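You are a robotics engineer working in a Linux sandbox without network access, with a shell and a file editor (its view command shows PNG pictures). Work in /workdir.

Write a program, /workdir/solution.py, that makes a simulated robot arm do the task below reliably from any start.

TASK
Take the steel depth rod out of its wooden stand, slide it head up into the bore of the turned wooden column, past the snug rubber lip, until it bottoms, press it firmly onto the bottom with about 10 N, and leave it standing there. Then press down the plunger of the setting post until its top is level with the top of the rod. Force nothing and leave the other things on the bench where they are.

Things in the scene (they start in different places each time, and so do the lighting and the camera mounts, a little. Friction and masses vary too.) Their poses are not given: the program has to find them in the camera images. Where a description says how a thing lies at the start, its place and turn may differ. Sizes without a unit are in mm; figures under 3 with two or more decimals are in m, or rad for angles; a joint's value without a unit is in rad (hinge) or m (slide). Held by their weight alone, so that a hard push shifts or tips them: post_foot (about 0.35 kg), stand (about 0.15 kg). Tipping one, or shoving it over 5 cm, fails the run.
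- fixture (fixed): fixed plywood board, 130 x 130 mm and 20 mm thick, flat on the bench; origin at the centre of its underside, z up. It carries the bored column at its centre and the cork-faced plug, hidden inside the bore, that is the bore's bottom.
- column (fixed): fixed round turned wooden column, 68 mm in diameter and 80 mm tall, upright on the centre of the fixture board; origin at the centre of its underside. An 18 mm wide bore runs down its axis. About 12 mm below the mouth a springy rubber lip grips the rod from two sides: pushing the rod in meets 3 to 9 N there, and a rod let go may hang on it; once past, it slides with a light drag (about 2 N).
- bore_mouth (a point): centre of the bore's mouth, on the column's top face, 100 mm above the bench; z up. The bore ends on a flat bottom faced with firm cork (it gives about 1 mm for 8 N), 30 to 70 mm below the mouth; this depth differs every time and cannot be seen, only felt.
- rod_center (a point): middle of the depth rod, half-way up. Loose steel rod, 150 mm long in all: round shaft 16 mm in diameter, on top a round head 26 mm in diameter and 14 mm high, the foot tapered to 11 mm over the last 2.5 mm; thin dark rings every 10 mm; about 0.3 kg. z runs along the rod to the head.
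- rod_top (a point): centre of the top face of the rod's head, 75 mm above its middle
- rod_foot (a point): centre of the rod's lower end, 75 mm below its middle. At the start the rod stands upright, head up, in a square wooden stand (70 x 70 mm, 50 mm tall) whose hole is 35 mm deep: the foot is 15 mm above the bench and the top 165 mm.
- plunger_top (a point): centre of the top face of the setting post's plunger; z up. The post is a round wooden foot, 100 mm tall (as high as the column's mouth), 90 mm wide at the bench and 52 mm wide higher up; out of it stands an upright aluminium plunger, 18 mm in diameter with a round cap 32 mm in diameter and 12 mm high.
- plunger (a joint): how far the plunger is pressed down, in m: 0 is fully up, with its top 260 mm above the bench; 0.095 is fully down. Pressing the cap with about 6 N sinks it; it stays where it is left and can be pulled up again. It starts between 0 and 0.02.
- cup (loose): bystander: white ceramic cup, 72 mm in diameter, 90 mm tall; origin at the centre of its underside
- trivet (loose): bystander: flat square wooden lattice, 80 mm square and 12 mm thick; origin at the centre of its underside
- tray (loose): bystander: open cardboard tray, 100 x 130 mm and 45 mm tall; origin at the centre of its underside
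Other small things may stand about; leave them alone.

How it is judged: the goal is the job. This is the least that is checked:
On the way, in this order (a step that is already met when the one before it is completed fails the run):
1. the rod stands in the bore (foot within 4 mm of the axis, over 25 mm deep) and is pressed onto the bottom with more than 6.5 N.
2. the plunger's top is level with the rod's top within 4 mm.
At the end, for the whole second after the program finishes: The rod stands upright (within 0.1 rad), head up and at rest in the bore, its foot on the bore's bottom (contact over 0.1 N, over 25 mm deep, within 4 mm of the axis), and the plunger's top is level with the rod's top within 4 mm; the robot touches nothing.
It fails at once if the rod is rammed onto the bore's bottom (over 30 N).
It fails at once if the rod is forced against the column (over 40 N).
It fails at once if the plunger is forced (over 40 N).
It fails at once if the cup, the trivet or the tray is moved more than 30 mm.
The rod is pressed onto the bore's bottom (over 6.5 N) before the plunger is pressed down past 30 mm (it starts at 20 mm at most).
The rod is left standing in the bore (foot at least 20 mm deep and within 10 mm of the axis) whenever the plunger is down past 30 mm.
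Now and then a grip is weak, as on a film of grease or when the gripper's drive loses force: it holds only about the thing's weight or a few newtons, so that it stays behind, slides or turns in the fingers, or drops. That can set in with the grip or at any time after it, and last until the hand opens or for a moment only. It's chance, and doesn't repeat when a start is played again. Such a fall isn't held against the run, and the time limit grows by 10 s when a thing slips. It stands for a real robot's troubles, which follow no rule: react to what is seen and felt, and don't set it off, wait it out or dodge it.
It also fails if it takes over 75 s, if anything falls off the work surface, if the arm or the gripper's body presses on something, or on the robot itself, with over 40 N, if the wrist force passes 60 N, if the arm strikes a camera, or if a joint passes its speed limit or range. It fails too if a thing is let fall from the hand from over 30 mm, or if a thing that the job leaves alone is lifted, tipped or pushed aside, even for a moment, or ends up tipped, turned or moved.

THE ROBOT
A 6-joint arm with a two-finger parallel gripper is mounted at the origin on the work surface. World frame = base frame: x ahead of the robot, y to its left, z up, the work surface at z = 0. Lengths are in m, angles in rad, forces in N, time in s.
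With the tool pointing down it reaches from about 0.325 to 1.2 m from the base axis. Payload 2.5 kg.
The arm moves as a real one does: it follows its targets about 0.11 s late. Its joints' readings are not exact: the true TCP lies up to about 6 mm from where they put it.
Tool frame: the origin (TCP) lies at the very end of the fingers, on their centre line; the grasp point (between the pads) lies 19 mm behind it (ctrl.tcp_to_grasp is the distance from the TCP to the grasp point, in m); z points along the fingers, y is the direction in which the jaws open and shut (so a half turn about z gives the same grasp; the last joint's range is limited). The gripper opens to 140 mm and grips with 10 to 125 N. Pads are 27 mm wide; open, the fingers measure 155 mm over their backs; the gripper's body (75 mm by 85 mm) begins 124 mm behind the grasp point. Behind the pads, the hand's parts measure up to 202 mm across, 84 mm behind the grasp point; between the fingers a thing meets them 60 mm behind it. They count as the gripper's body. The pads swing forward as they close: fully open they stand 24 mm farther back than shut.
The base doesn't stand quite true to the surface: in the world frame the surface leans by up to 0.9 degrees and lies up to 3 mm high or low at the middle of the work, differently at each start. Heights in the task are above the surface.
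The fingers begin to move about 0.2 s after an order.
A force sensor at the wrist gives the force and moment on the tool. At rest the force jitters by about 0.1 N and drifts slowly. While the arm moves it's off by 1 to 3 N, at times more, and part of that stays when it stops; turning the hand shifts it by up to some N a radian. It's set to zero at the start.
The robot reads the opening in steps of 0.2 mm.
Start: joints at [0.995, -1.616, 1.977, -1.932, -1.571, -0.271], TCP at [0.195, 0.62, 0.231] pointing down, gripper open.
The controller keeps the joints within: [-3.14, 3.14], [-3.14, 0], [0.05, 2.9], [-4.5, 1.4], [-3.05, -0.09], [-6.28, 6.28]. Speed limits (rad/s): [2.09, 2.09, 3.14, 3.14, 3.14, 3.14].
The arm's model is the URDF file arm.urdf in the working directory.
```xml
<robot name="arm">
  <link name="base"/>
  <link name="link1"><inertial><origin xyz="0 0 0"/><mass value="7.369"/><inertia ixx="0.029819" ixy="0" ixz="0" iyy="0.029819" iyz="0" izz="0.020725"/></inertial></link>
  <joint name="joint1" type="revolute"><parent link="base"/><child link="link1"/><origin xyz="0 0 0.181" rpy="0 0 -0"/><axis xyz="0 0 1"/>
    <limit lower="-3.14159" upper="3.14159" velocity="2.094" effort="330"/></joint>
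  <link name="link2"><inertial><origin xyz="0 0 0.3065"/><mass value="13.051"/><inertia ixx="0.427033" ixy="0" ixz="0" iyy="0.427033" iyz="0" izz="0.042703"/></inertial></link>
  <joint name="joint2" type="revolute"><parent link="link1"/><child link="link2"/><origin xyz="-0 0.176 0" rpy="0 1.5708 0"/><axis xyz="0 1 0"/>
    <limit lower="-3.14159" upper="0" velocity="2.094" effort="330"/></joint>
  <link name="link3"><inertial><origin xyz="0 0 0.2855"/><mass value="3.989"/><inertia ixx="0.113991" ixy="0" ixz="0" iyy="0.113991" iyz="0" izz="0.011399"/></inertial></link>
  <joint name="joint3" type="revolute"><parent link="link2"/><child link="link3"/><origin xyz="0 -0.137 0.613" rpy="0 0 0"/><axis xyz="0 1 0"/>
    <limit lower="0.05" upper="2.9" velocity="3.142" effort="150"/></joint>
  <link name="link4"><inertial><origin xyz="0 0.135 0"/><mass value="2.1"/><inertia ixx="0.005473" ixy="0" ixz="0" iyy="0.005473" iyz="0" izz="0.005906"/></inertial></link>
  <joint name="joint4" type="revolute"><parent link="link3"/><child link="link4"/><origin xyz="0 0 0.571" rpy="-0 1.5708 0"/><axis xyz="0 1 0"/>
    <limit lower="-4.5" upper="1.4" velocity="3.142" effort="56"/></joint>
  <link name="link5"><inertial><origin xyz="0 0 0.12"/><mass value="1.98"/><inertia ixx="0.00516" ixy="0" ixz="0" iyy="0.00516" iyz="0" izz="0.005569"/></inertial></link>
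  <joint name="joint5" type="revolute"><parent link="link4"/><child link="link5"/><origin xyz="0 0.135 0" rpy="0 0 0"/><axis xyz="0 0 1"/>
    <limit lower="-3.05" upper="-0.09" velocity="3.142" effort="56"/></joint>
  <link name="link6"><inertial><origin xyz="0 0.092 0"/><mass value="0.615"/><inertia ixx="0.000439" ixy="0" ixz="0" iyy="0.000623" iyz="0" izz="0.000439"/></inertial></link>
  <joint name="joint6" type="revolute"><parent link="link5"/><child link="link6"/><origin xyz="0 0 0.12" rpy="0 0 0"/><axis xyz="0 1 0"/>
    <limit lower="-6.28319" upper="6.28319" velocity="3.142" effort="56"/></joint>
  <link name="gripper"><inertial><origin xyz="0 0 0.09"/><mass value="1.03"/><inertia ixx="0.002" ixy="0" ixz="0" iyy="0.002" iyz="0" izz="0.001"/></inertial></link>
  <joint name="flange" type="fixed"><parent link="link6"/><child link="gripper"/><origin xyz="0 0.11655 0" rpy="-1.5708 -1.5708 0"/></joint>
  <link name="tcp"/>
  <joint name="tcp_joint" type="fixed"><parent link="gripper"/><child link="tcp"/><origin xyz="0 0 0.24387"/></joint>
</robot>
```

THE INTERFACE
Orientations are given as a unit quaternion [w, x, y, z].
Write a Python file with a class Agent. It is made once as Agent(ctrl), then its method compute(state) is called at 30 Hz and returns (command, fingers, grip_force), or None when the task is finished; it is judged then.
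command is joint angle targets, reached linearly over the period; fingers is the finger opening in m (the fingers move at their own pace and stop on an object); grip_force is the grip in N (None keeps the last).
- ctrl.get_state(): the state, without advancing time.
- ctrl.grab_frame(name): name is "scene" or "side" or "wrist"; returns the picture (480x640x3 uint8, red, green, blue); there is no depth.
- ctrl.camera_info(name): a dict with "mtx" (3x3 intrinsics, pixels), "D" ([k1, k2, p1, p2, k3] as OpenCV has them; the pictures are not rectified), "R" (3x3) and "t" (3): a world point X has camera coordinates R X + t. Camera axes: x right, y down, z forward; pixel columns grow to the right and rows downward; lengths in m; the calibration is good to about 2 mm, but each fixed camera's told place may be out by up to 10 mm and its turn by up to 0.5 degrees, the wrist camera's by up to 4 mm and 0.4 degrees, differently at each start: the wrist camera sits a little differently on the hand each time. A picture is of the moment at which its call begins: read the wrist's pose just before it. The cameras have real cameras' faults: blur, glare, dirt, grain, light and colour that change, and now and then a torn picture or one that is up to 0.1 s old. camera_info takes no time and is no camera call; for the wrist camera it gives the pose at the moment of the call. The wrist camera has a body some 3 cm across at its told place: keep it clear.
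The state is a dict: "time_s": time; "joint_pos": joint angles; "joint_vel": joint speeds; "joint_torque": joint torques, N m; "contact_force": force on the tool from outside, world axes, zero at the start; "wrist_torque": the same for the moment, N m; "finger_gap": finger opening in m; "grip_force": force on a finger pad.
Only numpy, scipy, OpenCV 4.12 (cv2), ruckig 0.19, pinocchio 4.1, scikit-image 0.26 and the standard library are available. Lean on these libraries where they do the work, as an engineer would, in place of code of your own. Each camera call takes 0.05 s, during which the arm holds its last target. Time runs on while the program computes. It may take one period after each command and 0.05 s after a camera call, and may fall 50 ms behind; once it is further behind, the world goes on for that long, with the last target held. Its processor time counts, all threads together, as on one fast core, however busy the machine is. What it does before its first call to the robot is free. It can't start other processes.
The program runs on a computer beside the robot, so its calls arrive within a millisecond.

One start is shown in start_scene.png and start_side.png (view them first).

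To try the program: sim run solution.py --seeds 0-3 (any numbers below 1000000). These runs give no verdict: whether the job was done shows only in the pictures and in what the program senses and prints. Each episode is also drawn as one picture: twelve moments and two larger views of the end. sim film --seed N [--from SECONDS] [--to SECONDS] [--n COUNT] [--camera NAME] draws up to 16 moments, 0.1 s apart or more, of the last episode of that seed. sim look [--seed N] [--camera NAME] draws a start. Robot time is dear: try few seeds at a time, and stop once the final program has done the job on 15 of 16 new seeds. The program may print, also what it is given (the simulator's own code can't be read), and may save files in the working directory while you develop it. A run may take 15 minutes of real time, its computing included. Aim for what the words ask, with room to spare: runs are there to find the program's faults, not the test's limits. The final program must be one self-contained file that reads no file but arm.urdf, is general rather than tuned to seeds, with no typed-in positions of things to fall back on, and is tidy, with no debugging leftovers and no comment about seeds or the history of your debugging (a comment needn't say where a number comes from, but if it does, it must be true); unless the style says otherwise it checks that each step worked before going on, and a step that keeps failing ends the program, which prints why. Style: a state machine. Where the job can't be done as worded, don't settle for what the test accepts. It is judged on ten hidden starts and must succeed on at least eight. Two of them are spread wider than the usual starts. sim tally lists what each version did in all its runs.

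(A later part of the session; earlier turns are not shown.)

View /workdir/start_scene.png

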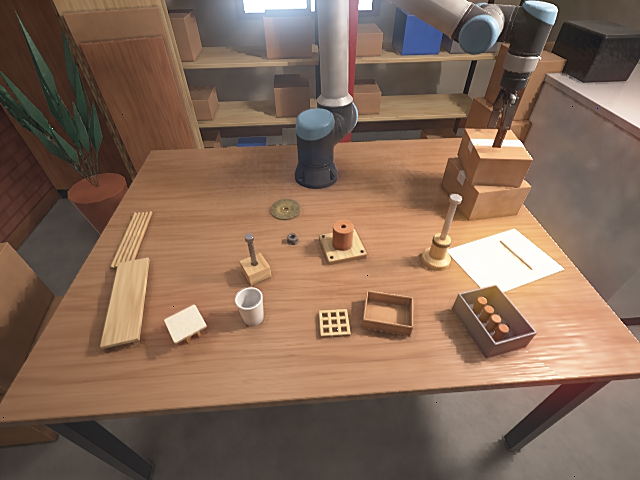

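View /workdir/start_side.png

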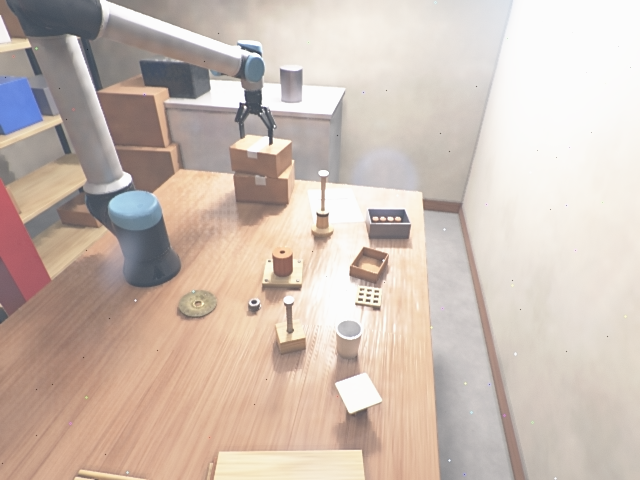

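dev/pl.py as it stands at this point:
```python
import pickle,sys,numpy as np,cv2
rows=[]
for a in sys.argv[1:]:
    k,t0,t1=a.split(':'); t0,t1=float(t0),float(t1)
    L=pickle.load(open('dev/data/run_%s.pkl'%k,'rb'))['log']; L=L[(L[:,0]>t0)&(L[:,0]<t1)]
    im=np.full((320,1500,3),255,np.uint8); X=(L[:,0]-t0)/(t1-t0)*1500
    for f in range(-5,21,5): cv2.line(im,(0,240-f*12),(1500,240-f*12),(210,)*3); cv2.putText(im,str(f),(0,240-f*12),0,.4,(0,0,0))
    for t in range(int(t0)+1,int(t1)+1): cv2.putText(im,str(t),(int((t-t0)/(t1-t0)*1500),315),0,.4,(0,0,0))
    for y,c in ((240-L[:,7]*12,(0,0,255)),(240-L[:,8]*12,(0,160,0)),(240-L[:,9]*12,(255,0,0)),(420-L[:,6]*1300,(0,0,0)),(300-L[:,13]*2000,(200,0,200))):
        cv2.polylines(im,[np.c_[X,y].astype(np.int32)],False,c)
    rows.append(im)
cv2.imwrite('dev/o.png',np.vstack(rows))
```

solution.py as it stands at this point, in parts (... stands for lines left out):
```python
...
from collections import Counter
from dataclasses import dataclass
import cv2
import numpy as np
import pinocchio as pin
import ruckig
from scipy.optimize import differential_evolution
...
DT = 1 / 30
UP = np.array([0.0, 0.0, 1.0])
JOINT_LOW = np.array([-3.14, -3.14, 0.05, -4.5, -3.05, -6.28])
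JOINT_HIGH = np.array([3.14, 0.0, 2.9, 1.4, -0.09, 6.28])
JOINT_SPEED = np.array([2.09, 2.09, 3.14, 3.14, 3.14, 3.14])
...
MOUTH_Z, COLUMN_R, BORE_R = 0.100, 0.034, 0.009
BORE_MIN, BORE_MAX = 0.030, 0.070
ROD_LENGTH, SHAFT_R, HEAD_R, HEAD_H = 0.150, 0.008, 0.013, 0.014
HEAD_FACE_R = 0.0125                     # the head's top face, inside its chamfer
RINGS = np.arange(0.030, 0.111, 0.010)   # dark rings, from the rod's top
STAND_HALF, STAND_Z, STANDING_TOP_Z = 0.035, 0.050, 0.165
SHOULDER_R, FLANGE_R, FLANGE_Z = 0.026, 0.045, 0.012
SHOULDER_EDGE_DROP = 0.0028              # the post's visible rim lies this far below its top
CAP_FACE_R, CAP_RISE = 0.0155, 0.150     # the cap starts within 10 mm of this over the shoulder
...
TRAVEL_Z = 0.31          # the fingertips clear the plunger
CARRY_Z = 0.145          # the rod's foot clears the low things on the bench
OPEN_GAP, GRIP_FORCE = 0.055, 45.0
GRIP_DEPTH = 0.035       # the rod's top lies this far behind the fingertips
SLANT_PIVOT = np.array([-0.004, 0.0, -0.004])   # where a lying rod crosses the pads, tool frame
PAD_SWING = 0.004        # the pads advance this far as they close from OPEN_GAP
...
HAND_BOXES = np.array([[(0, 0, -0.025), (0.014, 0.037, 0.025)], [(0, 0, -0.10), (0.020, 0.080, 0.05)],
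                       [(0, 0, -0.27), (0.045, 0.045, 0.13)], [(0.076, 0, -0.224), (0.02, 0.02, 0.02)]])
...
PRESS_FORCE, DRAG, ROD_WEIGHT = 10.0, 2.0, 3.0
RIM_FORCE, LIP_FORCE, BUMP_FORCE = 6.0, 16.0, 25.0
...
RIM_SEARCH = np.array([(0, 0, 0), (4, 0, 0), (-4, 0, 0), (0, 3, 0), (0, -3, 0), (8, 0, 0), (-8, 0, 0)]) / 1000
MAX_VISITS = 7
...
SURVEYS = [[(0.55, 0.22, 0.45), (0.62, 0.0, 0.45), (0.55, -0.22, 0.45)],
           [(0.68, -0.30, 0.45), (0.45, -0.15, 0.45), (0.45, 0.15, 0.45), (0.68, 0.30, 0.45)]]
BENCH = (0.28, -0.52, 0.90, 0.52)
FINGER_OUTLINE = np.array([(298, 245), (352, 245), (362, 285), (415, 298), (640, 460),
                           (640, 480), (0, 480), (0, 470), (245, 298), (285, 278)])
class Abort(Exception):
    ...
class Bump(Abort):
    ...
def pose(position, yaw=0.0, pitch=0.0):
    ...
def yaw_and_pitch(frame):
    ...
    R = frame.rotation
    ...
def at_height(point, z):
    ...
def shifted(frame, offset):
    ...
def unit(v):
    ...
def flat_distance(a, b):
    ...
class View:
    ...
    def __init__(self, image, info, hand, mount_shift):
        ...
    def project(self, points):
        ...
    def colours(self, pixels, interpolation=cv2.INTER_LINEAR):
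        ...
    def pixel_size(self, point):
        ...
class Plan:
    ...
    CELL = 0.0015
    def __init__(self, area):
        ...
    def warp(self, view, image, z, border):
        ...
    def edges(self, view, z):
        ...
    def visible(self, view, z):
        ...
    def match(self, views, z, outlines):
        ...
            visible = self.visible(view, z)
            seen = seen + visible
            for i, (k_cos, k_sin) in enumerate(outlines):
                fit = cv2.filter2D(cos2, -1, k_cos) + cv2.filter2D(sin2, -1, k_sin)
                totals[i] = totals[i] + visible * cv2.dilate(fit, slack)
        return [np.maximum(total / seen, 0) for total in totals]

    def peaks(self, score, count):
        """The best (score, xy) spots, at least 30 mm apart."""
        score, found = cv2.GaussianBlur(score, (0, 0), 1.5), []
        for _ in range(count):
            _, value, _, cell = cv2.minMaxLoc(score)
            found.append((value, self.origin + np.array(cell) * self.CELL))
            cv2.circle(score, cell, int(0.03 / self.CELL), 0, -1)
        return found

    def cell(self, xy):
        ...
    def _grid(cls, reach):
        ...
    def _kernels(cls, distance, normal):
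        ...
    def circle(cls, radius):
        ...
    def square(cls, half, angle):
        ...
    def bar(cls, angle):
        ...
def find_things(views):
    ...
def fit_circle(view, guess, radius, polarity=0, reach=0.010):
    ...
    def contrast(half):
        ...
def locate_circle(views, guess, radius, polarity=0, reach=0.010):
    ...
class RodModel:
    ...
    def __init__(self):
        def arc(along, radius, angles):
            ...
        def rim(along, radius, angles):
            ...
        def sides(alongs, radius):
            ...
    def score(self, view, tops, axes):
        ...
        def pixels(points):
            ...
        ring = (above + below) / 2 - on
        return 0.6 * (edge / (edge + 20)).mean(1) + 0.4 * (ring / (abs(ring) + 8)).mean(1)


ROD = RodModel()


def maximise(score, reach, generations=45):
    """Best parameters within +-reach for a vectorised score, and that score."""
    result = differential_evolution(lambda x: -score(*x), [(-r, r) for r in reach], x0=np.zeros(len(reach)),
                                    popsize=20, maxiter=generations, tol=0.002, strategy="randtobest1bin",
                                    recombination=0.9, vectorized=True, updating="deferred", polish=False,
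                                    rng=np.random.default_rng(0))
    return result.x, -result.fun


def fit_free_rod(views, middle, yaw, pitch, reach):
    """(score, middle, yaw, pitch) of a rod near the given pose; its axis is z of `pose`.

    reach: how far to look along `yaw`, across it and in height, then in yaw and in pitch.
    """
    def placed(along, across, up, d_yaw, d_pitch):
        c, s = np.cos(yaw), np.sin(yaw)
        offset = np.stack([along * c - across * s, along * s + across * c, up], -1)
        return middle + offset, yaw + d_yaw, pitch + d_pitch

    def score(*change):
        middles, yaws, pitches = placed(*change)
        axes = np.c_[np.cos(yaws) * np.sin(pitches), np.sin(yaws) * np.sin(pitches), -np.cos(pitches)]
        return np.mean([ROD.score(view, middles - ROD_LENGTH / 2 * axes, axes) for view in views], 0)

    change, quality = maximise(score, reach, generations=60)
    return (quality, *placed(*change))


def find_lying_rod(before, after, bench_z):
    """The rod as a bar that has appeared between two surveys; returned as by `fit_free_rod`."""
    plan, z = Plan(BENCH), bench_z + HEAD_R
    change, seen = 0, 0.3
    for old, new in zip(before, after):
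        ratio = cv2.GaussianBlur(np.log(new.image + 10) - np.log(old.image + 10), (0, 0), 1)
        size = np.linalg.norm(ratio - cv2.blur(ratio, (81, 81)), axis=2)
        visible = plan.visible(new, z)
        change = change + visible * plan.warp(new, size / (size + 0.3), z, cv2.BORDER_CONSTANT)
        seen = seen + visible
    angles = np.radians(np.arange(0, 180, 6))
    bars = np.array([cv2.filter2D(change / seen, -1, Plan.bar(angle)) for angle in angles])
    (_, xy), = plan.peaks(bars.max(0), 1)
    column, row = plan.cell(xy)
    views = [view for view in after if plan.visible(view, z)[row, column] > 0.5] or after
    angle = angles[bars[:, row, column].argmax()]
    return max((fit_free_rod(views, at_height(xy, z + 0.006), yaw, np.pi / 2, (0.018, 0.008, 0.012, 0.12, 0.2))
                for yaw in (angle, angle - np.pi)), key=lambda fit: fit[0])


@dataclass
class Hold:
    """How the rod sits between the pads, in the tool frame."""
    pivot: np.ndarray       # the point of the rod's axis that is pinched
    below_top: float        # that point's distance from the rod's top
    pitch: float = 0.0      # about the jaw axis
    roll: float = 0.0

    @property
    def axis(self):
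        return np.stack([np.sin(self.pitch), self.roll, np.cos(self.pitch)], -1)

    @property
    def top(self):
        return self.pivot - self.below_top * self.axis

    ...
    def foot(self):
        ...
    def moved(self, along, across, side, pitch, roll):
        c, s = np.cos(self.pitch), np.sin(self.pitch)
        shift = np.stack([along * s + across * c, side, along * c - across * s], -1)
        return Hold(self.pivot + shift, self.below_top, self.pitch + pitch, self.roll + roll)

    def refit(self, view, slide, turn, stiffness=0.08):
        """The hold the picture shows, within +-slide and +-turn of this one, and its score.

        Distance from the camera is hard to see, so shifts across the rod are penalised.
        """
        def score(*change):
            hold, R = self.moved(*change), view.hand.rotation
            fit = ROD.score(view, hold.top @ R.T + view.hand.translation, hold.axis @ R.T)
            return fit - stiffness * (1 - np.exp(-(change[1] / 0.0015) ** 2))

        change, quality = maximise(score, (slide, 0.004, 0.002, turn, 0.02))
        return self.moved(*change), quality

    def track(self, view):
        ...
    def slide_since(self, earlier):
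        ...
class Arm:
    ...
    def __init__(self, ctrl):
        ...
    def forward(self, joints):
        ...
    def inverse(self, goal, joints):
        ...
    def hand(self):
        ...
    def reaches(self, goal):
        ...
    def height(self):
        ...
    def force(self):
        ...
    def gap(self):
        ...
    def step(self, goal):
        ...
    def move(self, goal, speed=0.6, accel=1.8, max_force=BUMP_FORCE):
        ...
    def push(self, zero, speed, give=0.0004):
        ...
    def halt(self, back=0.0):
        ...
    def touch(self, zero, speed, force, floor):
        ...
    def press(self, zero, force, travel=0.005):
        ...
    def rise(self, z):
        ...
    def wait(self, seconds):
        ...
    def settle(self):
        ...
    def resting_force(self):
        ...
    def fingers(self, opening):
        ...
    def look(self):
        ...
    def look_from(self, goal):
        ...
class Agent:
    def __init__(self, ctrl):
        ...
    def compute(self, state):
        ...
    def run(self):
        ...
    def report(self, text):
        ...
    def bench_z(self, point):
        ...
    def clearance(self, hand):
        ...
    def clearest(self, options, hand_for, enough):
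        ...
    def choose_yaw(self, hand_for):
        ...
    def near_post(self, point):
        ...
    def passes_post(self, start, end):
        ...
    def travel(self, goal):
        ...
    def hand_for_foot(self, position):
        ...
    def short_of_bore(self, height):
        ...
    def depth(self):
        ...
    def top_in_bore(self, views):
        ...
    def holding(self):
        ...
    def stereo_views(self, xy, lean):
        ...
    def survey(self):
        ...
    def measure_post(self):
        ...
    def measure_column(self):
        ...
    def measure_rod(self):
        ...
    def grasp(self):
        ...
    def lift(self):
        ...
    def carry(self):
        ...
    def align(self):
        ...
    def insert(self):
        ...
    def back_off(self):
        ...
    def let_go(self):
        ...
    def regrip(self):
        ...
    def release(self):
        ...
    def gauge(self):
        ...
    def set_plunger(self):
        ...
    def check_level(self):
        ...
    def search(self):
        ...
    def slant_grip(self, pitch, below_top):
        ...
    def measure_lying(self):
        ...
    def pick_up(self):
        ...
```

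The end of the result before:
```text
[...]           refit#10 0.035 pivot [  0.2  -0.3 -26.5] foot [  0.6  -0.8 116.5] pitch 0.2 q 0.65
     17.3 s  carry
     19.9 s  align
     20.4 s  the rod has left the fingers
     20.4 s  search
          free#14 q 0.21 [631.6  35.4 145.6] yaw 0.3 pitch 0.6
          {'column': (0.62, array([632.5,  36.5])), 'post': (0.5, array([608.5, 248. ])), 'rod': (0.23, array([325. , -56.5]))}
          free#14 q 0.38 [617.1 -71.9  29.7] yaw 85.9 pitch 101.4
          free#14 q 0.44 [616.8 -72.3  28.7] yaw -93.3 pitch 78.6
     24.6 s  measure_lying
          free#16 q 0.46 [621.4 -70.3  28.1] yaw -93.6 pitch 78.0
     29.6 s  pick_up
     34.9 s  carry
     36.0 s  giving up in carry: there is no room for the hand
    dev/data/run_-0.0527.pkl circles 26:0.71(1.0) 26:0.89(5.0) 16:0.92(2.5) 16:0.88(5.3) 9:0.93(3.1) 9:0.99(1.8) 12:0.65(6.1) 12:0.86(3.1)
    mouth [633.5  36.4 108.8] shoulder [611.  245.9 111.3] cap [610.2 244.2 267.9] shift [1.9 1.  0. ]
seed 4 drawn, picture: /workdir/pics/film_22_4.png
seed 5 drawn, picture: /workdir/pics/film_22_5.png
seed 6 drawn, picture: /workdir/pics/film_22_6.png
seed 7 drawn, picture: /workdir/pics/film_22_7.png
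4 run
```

```bash
cd /workdir; cat > dev/sh.py <<'E'
import pickle,sys,numpy as np,cv2
ims=[]
for a in sys.argv[1:]:
    k,js,*z=a.split(':'); S=pickle.load(open('dev/data/run_%s.pkl'%k,'rb'))['shots']
    for j in js.split(','):
        im=S[int(j)]['img'].copy()
        if z: im=cv2.resize(im[170:362,200:456],(640,480),interpolation=cv2.INTER_CUBIC)
        cv2.putText(im,k+' #'+j,(5,20),0,.6,(255,255,0),2); ims.append(im)
while len(ims)%3: ims.append(ims[0]*0)
cv2.imwrite('dev/o.png',np.vstack([np.hstack(ims[i:i+3]) for i in range(0,len(ims),3)])[...,::-1])
E
python3 dev/sh.py -0.0382:16,17,19:z -0.0697:13,15,16 -0.0527:13,15 -0.0636:17
```

View /workdir/dev/o.png

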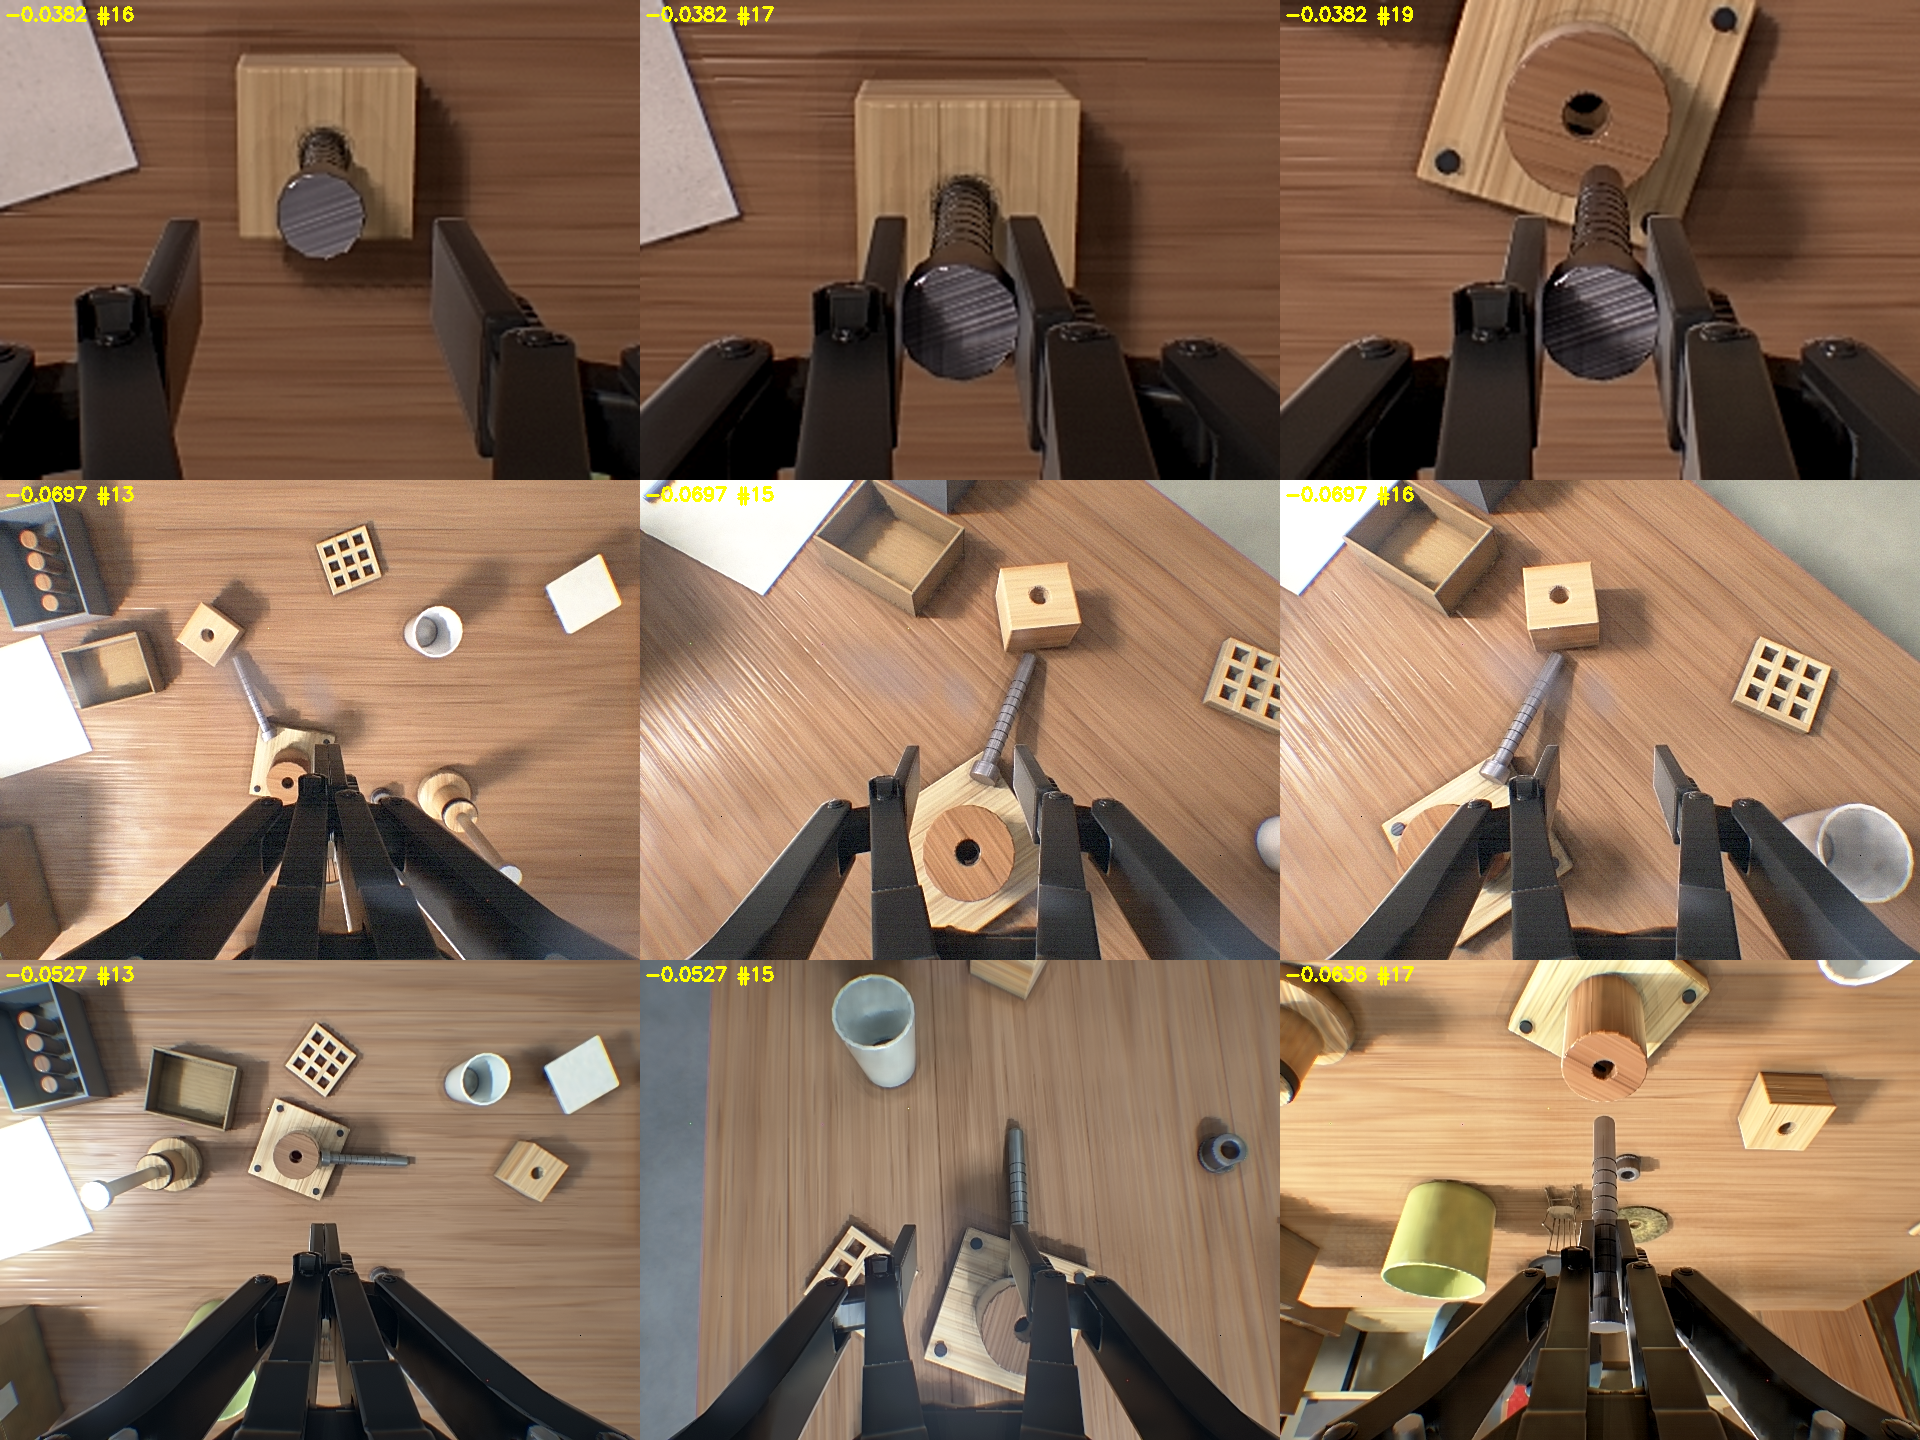

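```bash
cd /workdir; cat > dev/t2.py <<'E'
import sys,pickle,glob,time; sys.path.insert(0,'.')
from solution import *
np.set_printoptions(precision=1,suppress=True)
def V(s): return View(s['img'],s['info'],pin.SE3(s['T']),s['ms'])
out=[]
for k in ('-0.0636','-0.0697','-0.0527'):
    D=pickle.load(open('dev/data/run_%s.pkl'%k,'rb')); S=D['shots']
    before=[V(s) for s in S[:3]]; after=sorted([V(s) for s in S[12:15]],key=lambda v:-v.eye[1])
    plan, z = Plan(BENCH), D['mouth'][2]-.1 + HEAD_R
    row=[]
    for old, new in zip(before, after):
        ratio = cv2.GaussianBlur(np.log(new.image + 10) - np.log(old.image + 10), (0, 0), 1)
        size = np.linalg.norm(ratio - cv2.blur(ratio, (81, 81)), axis=2)
        row.append(plan.visible(new, z)*plan.warp(new, size / (size + 0.3), z, cv2.BORDER_CONSTANT))
    out.append(np.hstack([r.T for r in row]))
cv2.imwrite('dev/o.png',np.clip(np.vstack(out)*400,0,255).astype(np.uint8))
E
python3 dev/t2.py; mkdir -p dev/keep; cp dev/data/run_-0.0{636,697,527,382}.pkl dev/keep/
```

View /workdir/dev/o.png

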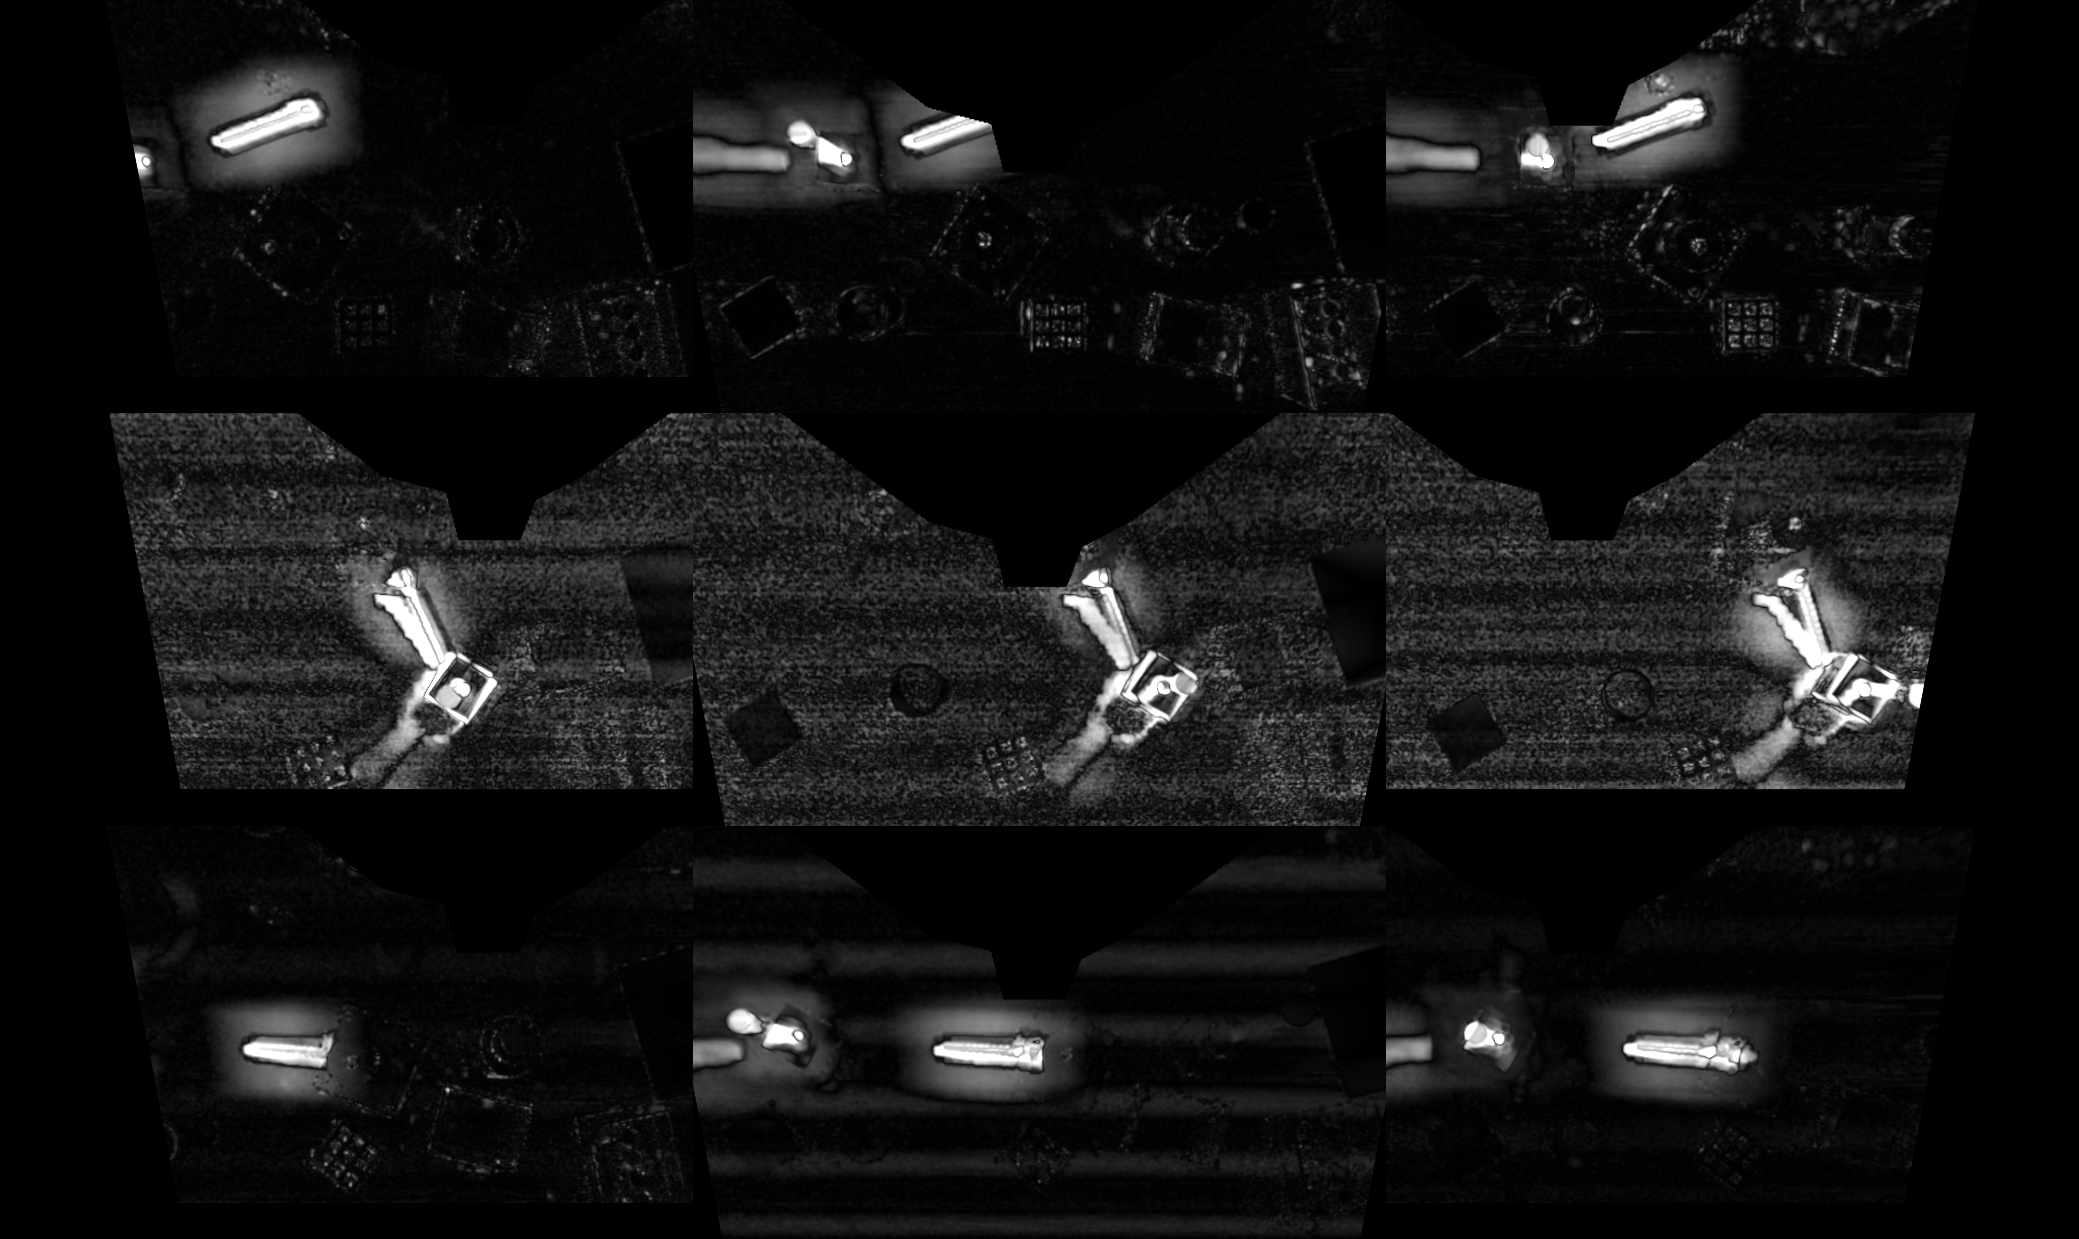

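```bash
cd /workdir; cat > dev/ed.py <<'E'
s=open('solution.py').read()
def rep(a,b):
    global s
    assert s.count(a)==1,(s.count(a),a)
    s=s.replace(a,b)
def between(a,b,new):
    global s
    i=s.index(a); j=s.index(b,i) if b else len(s)
    s=s[:i]+new+s[j:]
def save(): open('solution.py','w').write(s)
E
cp solution.py dev/v1.py; cat dev/ed.py - > dev/e1.py <<'E'
between('def find_lying_rod','@dataclass','''def find_lying_rod(before, after, bench_z):
    """The rod among the bars that differ between two surveys; returned as by `fit_free_rod`.

    Shadows make such bars too, so the rod's model is tried all round the best two.
    """
    plan, z = Plan(BENCH), bench_z + HEAD_R
    visible = [plan.visible(view, z) for view in after]
    change = 0
    for old, new, mask in zip(before, after, visible):
        ratio = cv2.GaussianBlur(np.log(new.image + 10) - np.log(old.image + 10), (0, 0), 1)
        size = np.linalg.norm(ratio - cv2.blur(ratio, (161, 161)), axis=2)
        change = change + mask * plan.warp(new, size / (size + 0.3), z, cv2.BORDER_CONSTANT)
    change /= sum(visible) + 0.3
    angles = np.radians(np.arange(0, 180, 9))
    bars = np.array([cv2.filter2D(change, -1, Plan.bar(angle)) for angle in angles])
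    fits = []
    for _, xy in plan.peaks(bars.max(0), 2, apart=0.08):
        column, row = plan.cell(xy)
        views = [view for view, mask in zip(after, visible) if mask[row, column] > 0.5] or after
        nearest = min(views, key=lambda view: flat_distance(view.eye, xy))
        angle = angles[bars[:, row, column].argmax()]
        for yaw in (angle, angle - np.pi):
            _, *rough = fit_free_rod([nearest], at_height(xy, z + 0.005), yaw, np.pi / 2,
                                     (0.04, 0.025, 0.001, 0.3, 0.01), population=60)
            fits.append(fit_free_rod(views, *rough, (0.013, 0.005, 0.018, 0.08, 0.3)))
        if max(fit[0] for fit in fits) > 0.42:
            break
    return max(fits, key=lambda fit: fit[0])


''')
rep('def maximise(score, reach, generations=45):','def maximise(score, reach, population=20):')
rep('popsize=20, maxiter=generations,','popsize=population, maxiter=50,')
rep('def fit_free_rod(views, middle, yaw, pitch, reach):','def fit_free_rod(views, middle, yaw, pitch, reach, population=20):')
rep('maximise(score, reach, generations=60)','maximise(score, reach, population)')
rep('''    def peaks(self, score, count):
        """The best (score, xy) spots, at least 30 mm apart."""''','''    def peaks(self, score, count, apart=0.03):
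        """The best separate spots, as (score, xy)."""''')
rep('int(0.03 / self.CELL)','int(apart / self.CELL)')
rep('''        Distance from the camera is hard to see, so shifts across the rod are penalised.
''','''        Distance from the camera is hard to see, so shifts across the rod are penalised;
        so is leaving the plane between the pads, which only the camera's errors can explain.
''')
rep('''            return fit - stiffness * (1 - np.exp(-(change[1] / 0.0015) ** 2))
''','''            off_plane = (hold.pivot[:, 1] / 0.001) ** 2 + (hold.roll / 0.007) ** 2
            return fit - stiffness * (1 - np.exp(-(change[1] / 0.0015) ** 2)) - 0.01 * off_plane
''')
save()
E
python3 dev/e1.py; cat > dev/t2.py <<'E'
import sys,pickle,glob,time; sys.path.insert(0,'.')
import solution
from solution import *
np.set_printoptions(precision=1,suppress=True)
def V(s): return View(s['img'],s['info'],pin.SE3(s['T']),s['ms'])
rng0=np.random.default_rng
for k in ('-0.0636','-0.0697','-0.0527'):
    D=pickle.load(open('dev/keep/run_%s.pkl'%k,'rb')); S=D['shots']
    before=[V(s) for s in S[:3]]; after=sorted([V(s) for s in S[12:15]],key=lambda v:-v.eye[1])
    for sd in range(5):
        np.random.default_rng=lambda _:rng0(sd)
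        t=time.time(); r=find_lying_rod(before,after,D['mouth'][2]-.1); print(k,'%.2f'%r[0],r[1]*1e3,np.degrees(r[2:]),'t %.1f'%(time.time()-t),end=' -> ')
        r=fit_free_rod([V(s) for s in S[15:17]],*r[1:],(0.012, 0.008, 0.008, 0.08, 0.08),40); print('%.2f'%r[0],r[1]*1e3,np.degrees(r[2:]))
S=pickle.load(open('dev/keep/run_-0.0382.pkl','rb'))['shots']
h,q=Hold(np.array([0,0,-.028]),.007).refit(V(S[17]),.002,.06,.02); print(h.foot.translation*1e3,q)
for j in range(18,24): h=h.track(V(S[j])); print(j,h.pivot*1e3,h.foot.translation*1e3)
E
OMP_NUM_THREADS=1 python3 dev/t2.py
```

```text
-0.0636 0.55 [ 467.1 -120.3   19. ] [-69.9  88.1] t 1.2 -> 0.39 [ 471.7 -123.    14.7] [-69.6  87.4]
-0.0636 0.55 [ 467.  -120.2   18.9] [-70.   88.1] t 1.1 -> 0.39 [ 471.7 -123.    14.8] [-69.6  87.4]
-0.0636 0.55 [ 467.2 -120.2   19.1] [-69.9  88.2] t 1.2 -> 0.39 [ 471.7 -123.    14.8] [-69.7  87.6]
-0.0636 0.55 [ 467.  -120.2   18.8] [-70.1  88. ] t 1.1 -> 0.39 [ 471.7 -122.9   14.8] [-69.6  87.6]
-0.0636 0.55 [ 467.1 -120.3   19. ] [-69.9  88.4] t 1.1 -> 0.39 [ 471.7 -122.9   14.8] [-69.6  87.5]
-0.0697 0.60 [588.5 114.1  32.8] [23.8 78. ] t 1.2 -> 0.64 [588.7 112.9  28.4] [24.2 78.1]
-0.0697 0.60 [588.4 114.3  32.8] [24.1 78.5] t 1.1 -> 0.64 [588.6 112.9  28.7] [24.2 77.9]
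-0.0697 0.60 [588.5 114.2  33. ] [24.1 78. ] t 1.3 -> 0.64 [588.7 112.9  28.6] [24.2 78. ]
-0.0697 0.60 [588.5 114.1  32.7] [23.9 78.3] t 1.3 -> 0.64 [588.7 112.9  28.7] [24.2 78.1]
-0.0697 0.60 [588.4 114.2  32.7] [24. 78.] t 1.2 -> 0.64 [588.7 112.9  28.6] [24.2 78.1]
-0.0527 0.44 [616.8 -72.2  28.7] [-93.2  78.3] t 1.2 -> 0.46 [621.3 -70.4  28.1] [-93.5  78.9]
-0.0527 0.44 [616.8 -72.3  28.8] [-93.2  78.7] t 1.2 -> 0.46 [621.4 -70.4  28.2] [-93.6  78. ]
-0.0527 0.44 [616.8 -72.3  29.1] [-93.1  78.6] t 1.3 -> 0.46 [621.4 -70.4  28.3] [-93.6  78. ]
-0.0527 0.43 [616.8 -72.3  29.1] [-93.2  78.6] t 1.2 -> 0.46 [621.3 -70.3  28.6] [-93.6  77.9]
-0.0527 0.44 [616.8 -72.2  29. ] [-93.1  78.3] t 1.2 -> 0.46 [621.2 -70.3  28.7] [-93.5  78.6]
[ -1.8  -0.3 115.6] 0.37257272976995004
18 [ -0.1   0.7 -29.1] [ -4.7   1.  113.8]
19 [ -0.4   0.6 -27.5] [ -5.8   2.  115.4]
20 [ -0.4   0.7 -27. ] [ -6.3   2.  115.9]
21 [ -0.5   0.7 -26.9] [ -6.2   2.  115.9]
22 [ -0.6   0.7 -26.7] [ -6.3   2.  116.1]
23 [ -0.6   0.7 -26.5] [ -6.4   1.8 116.4]
```

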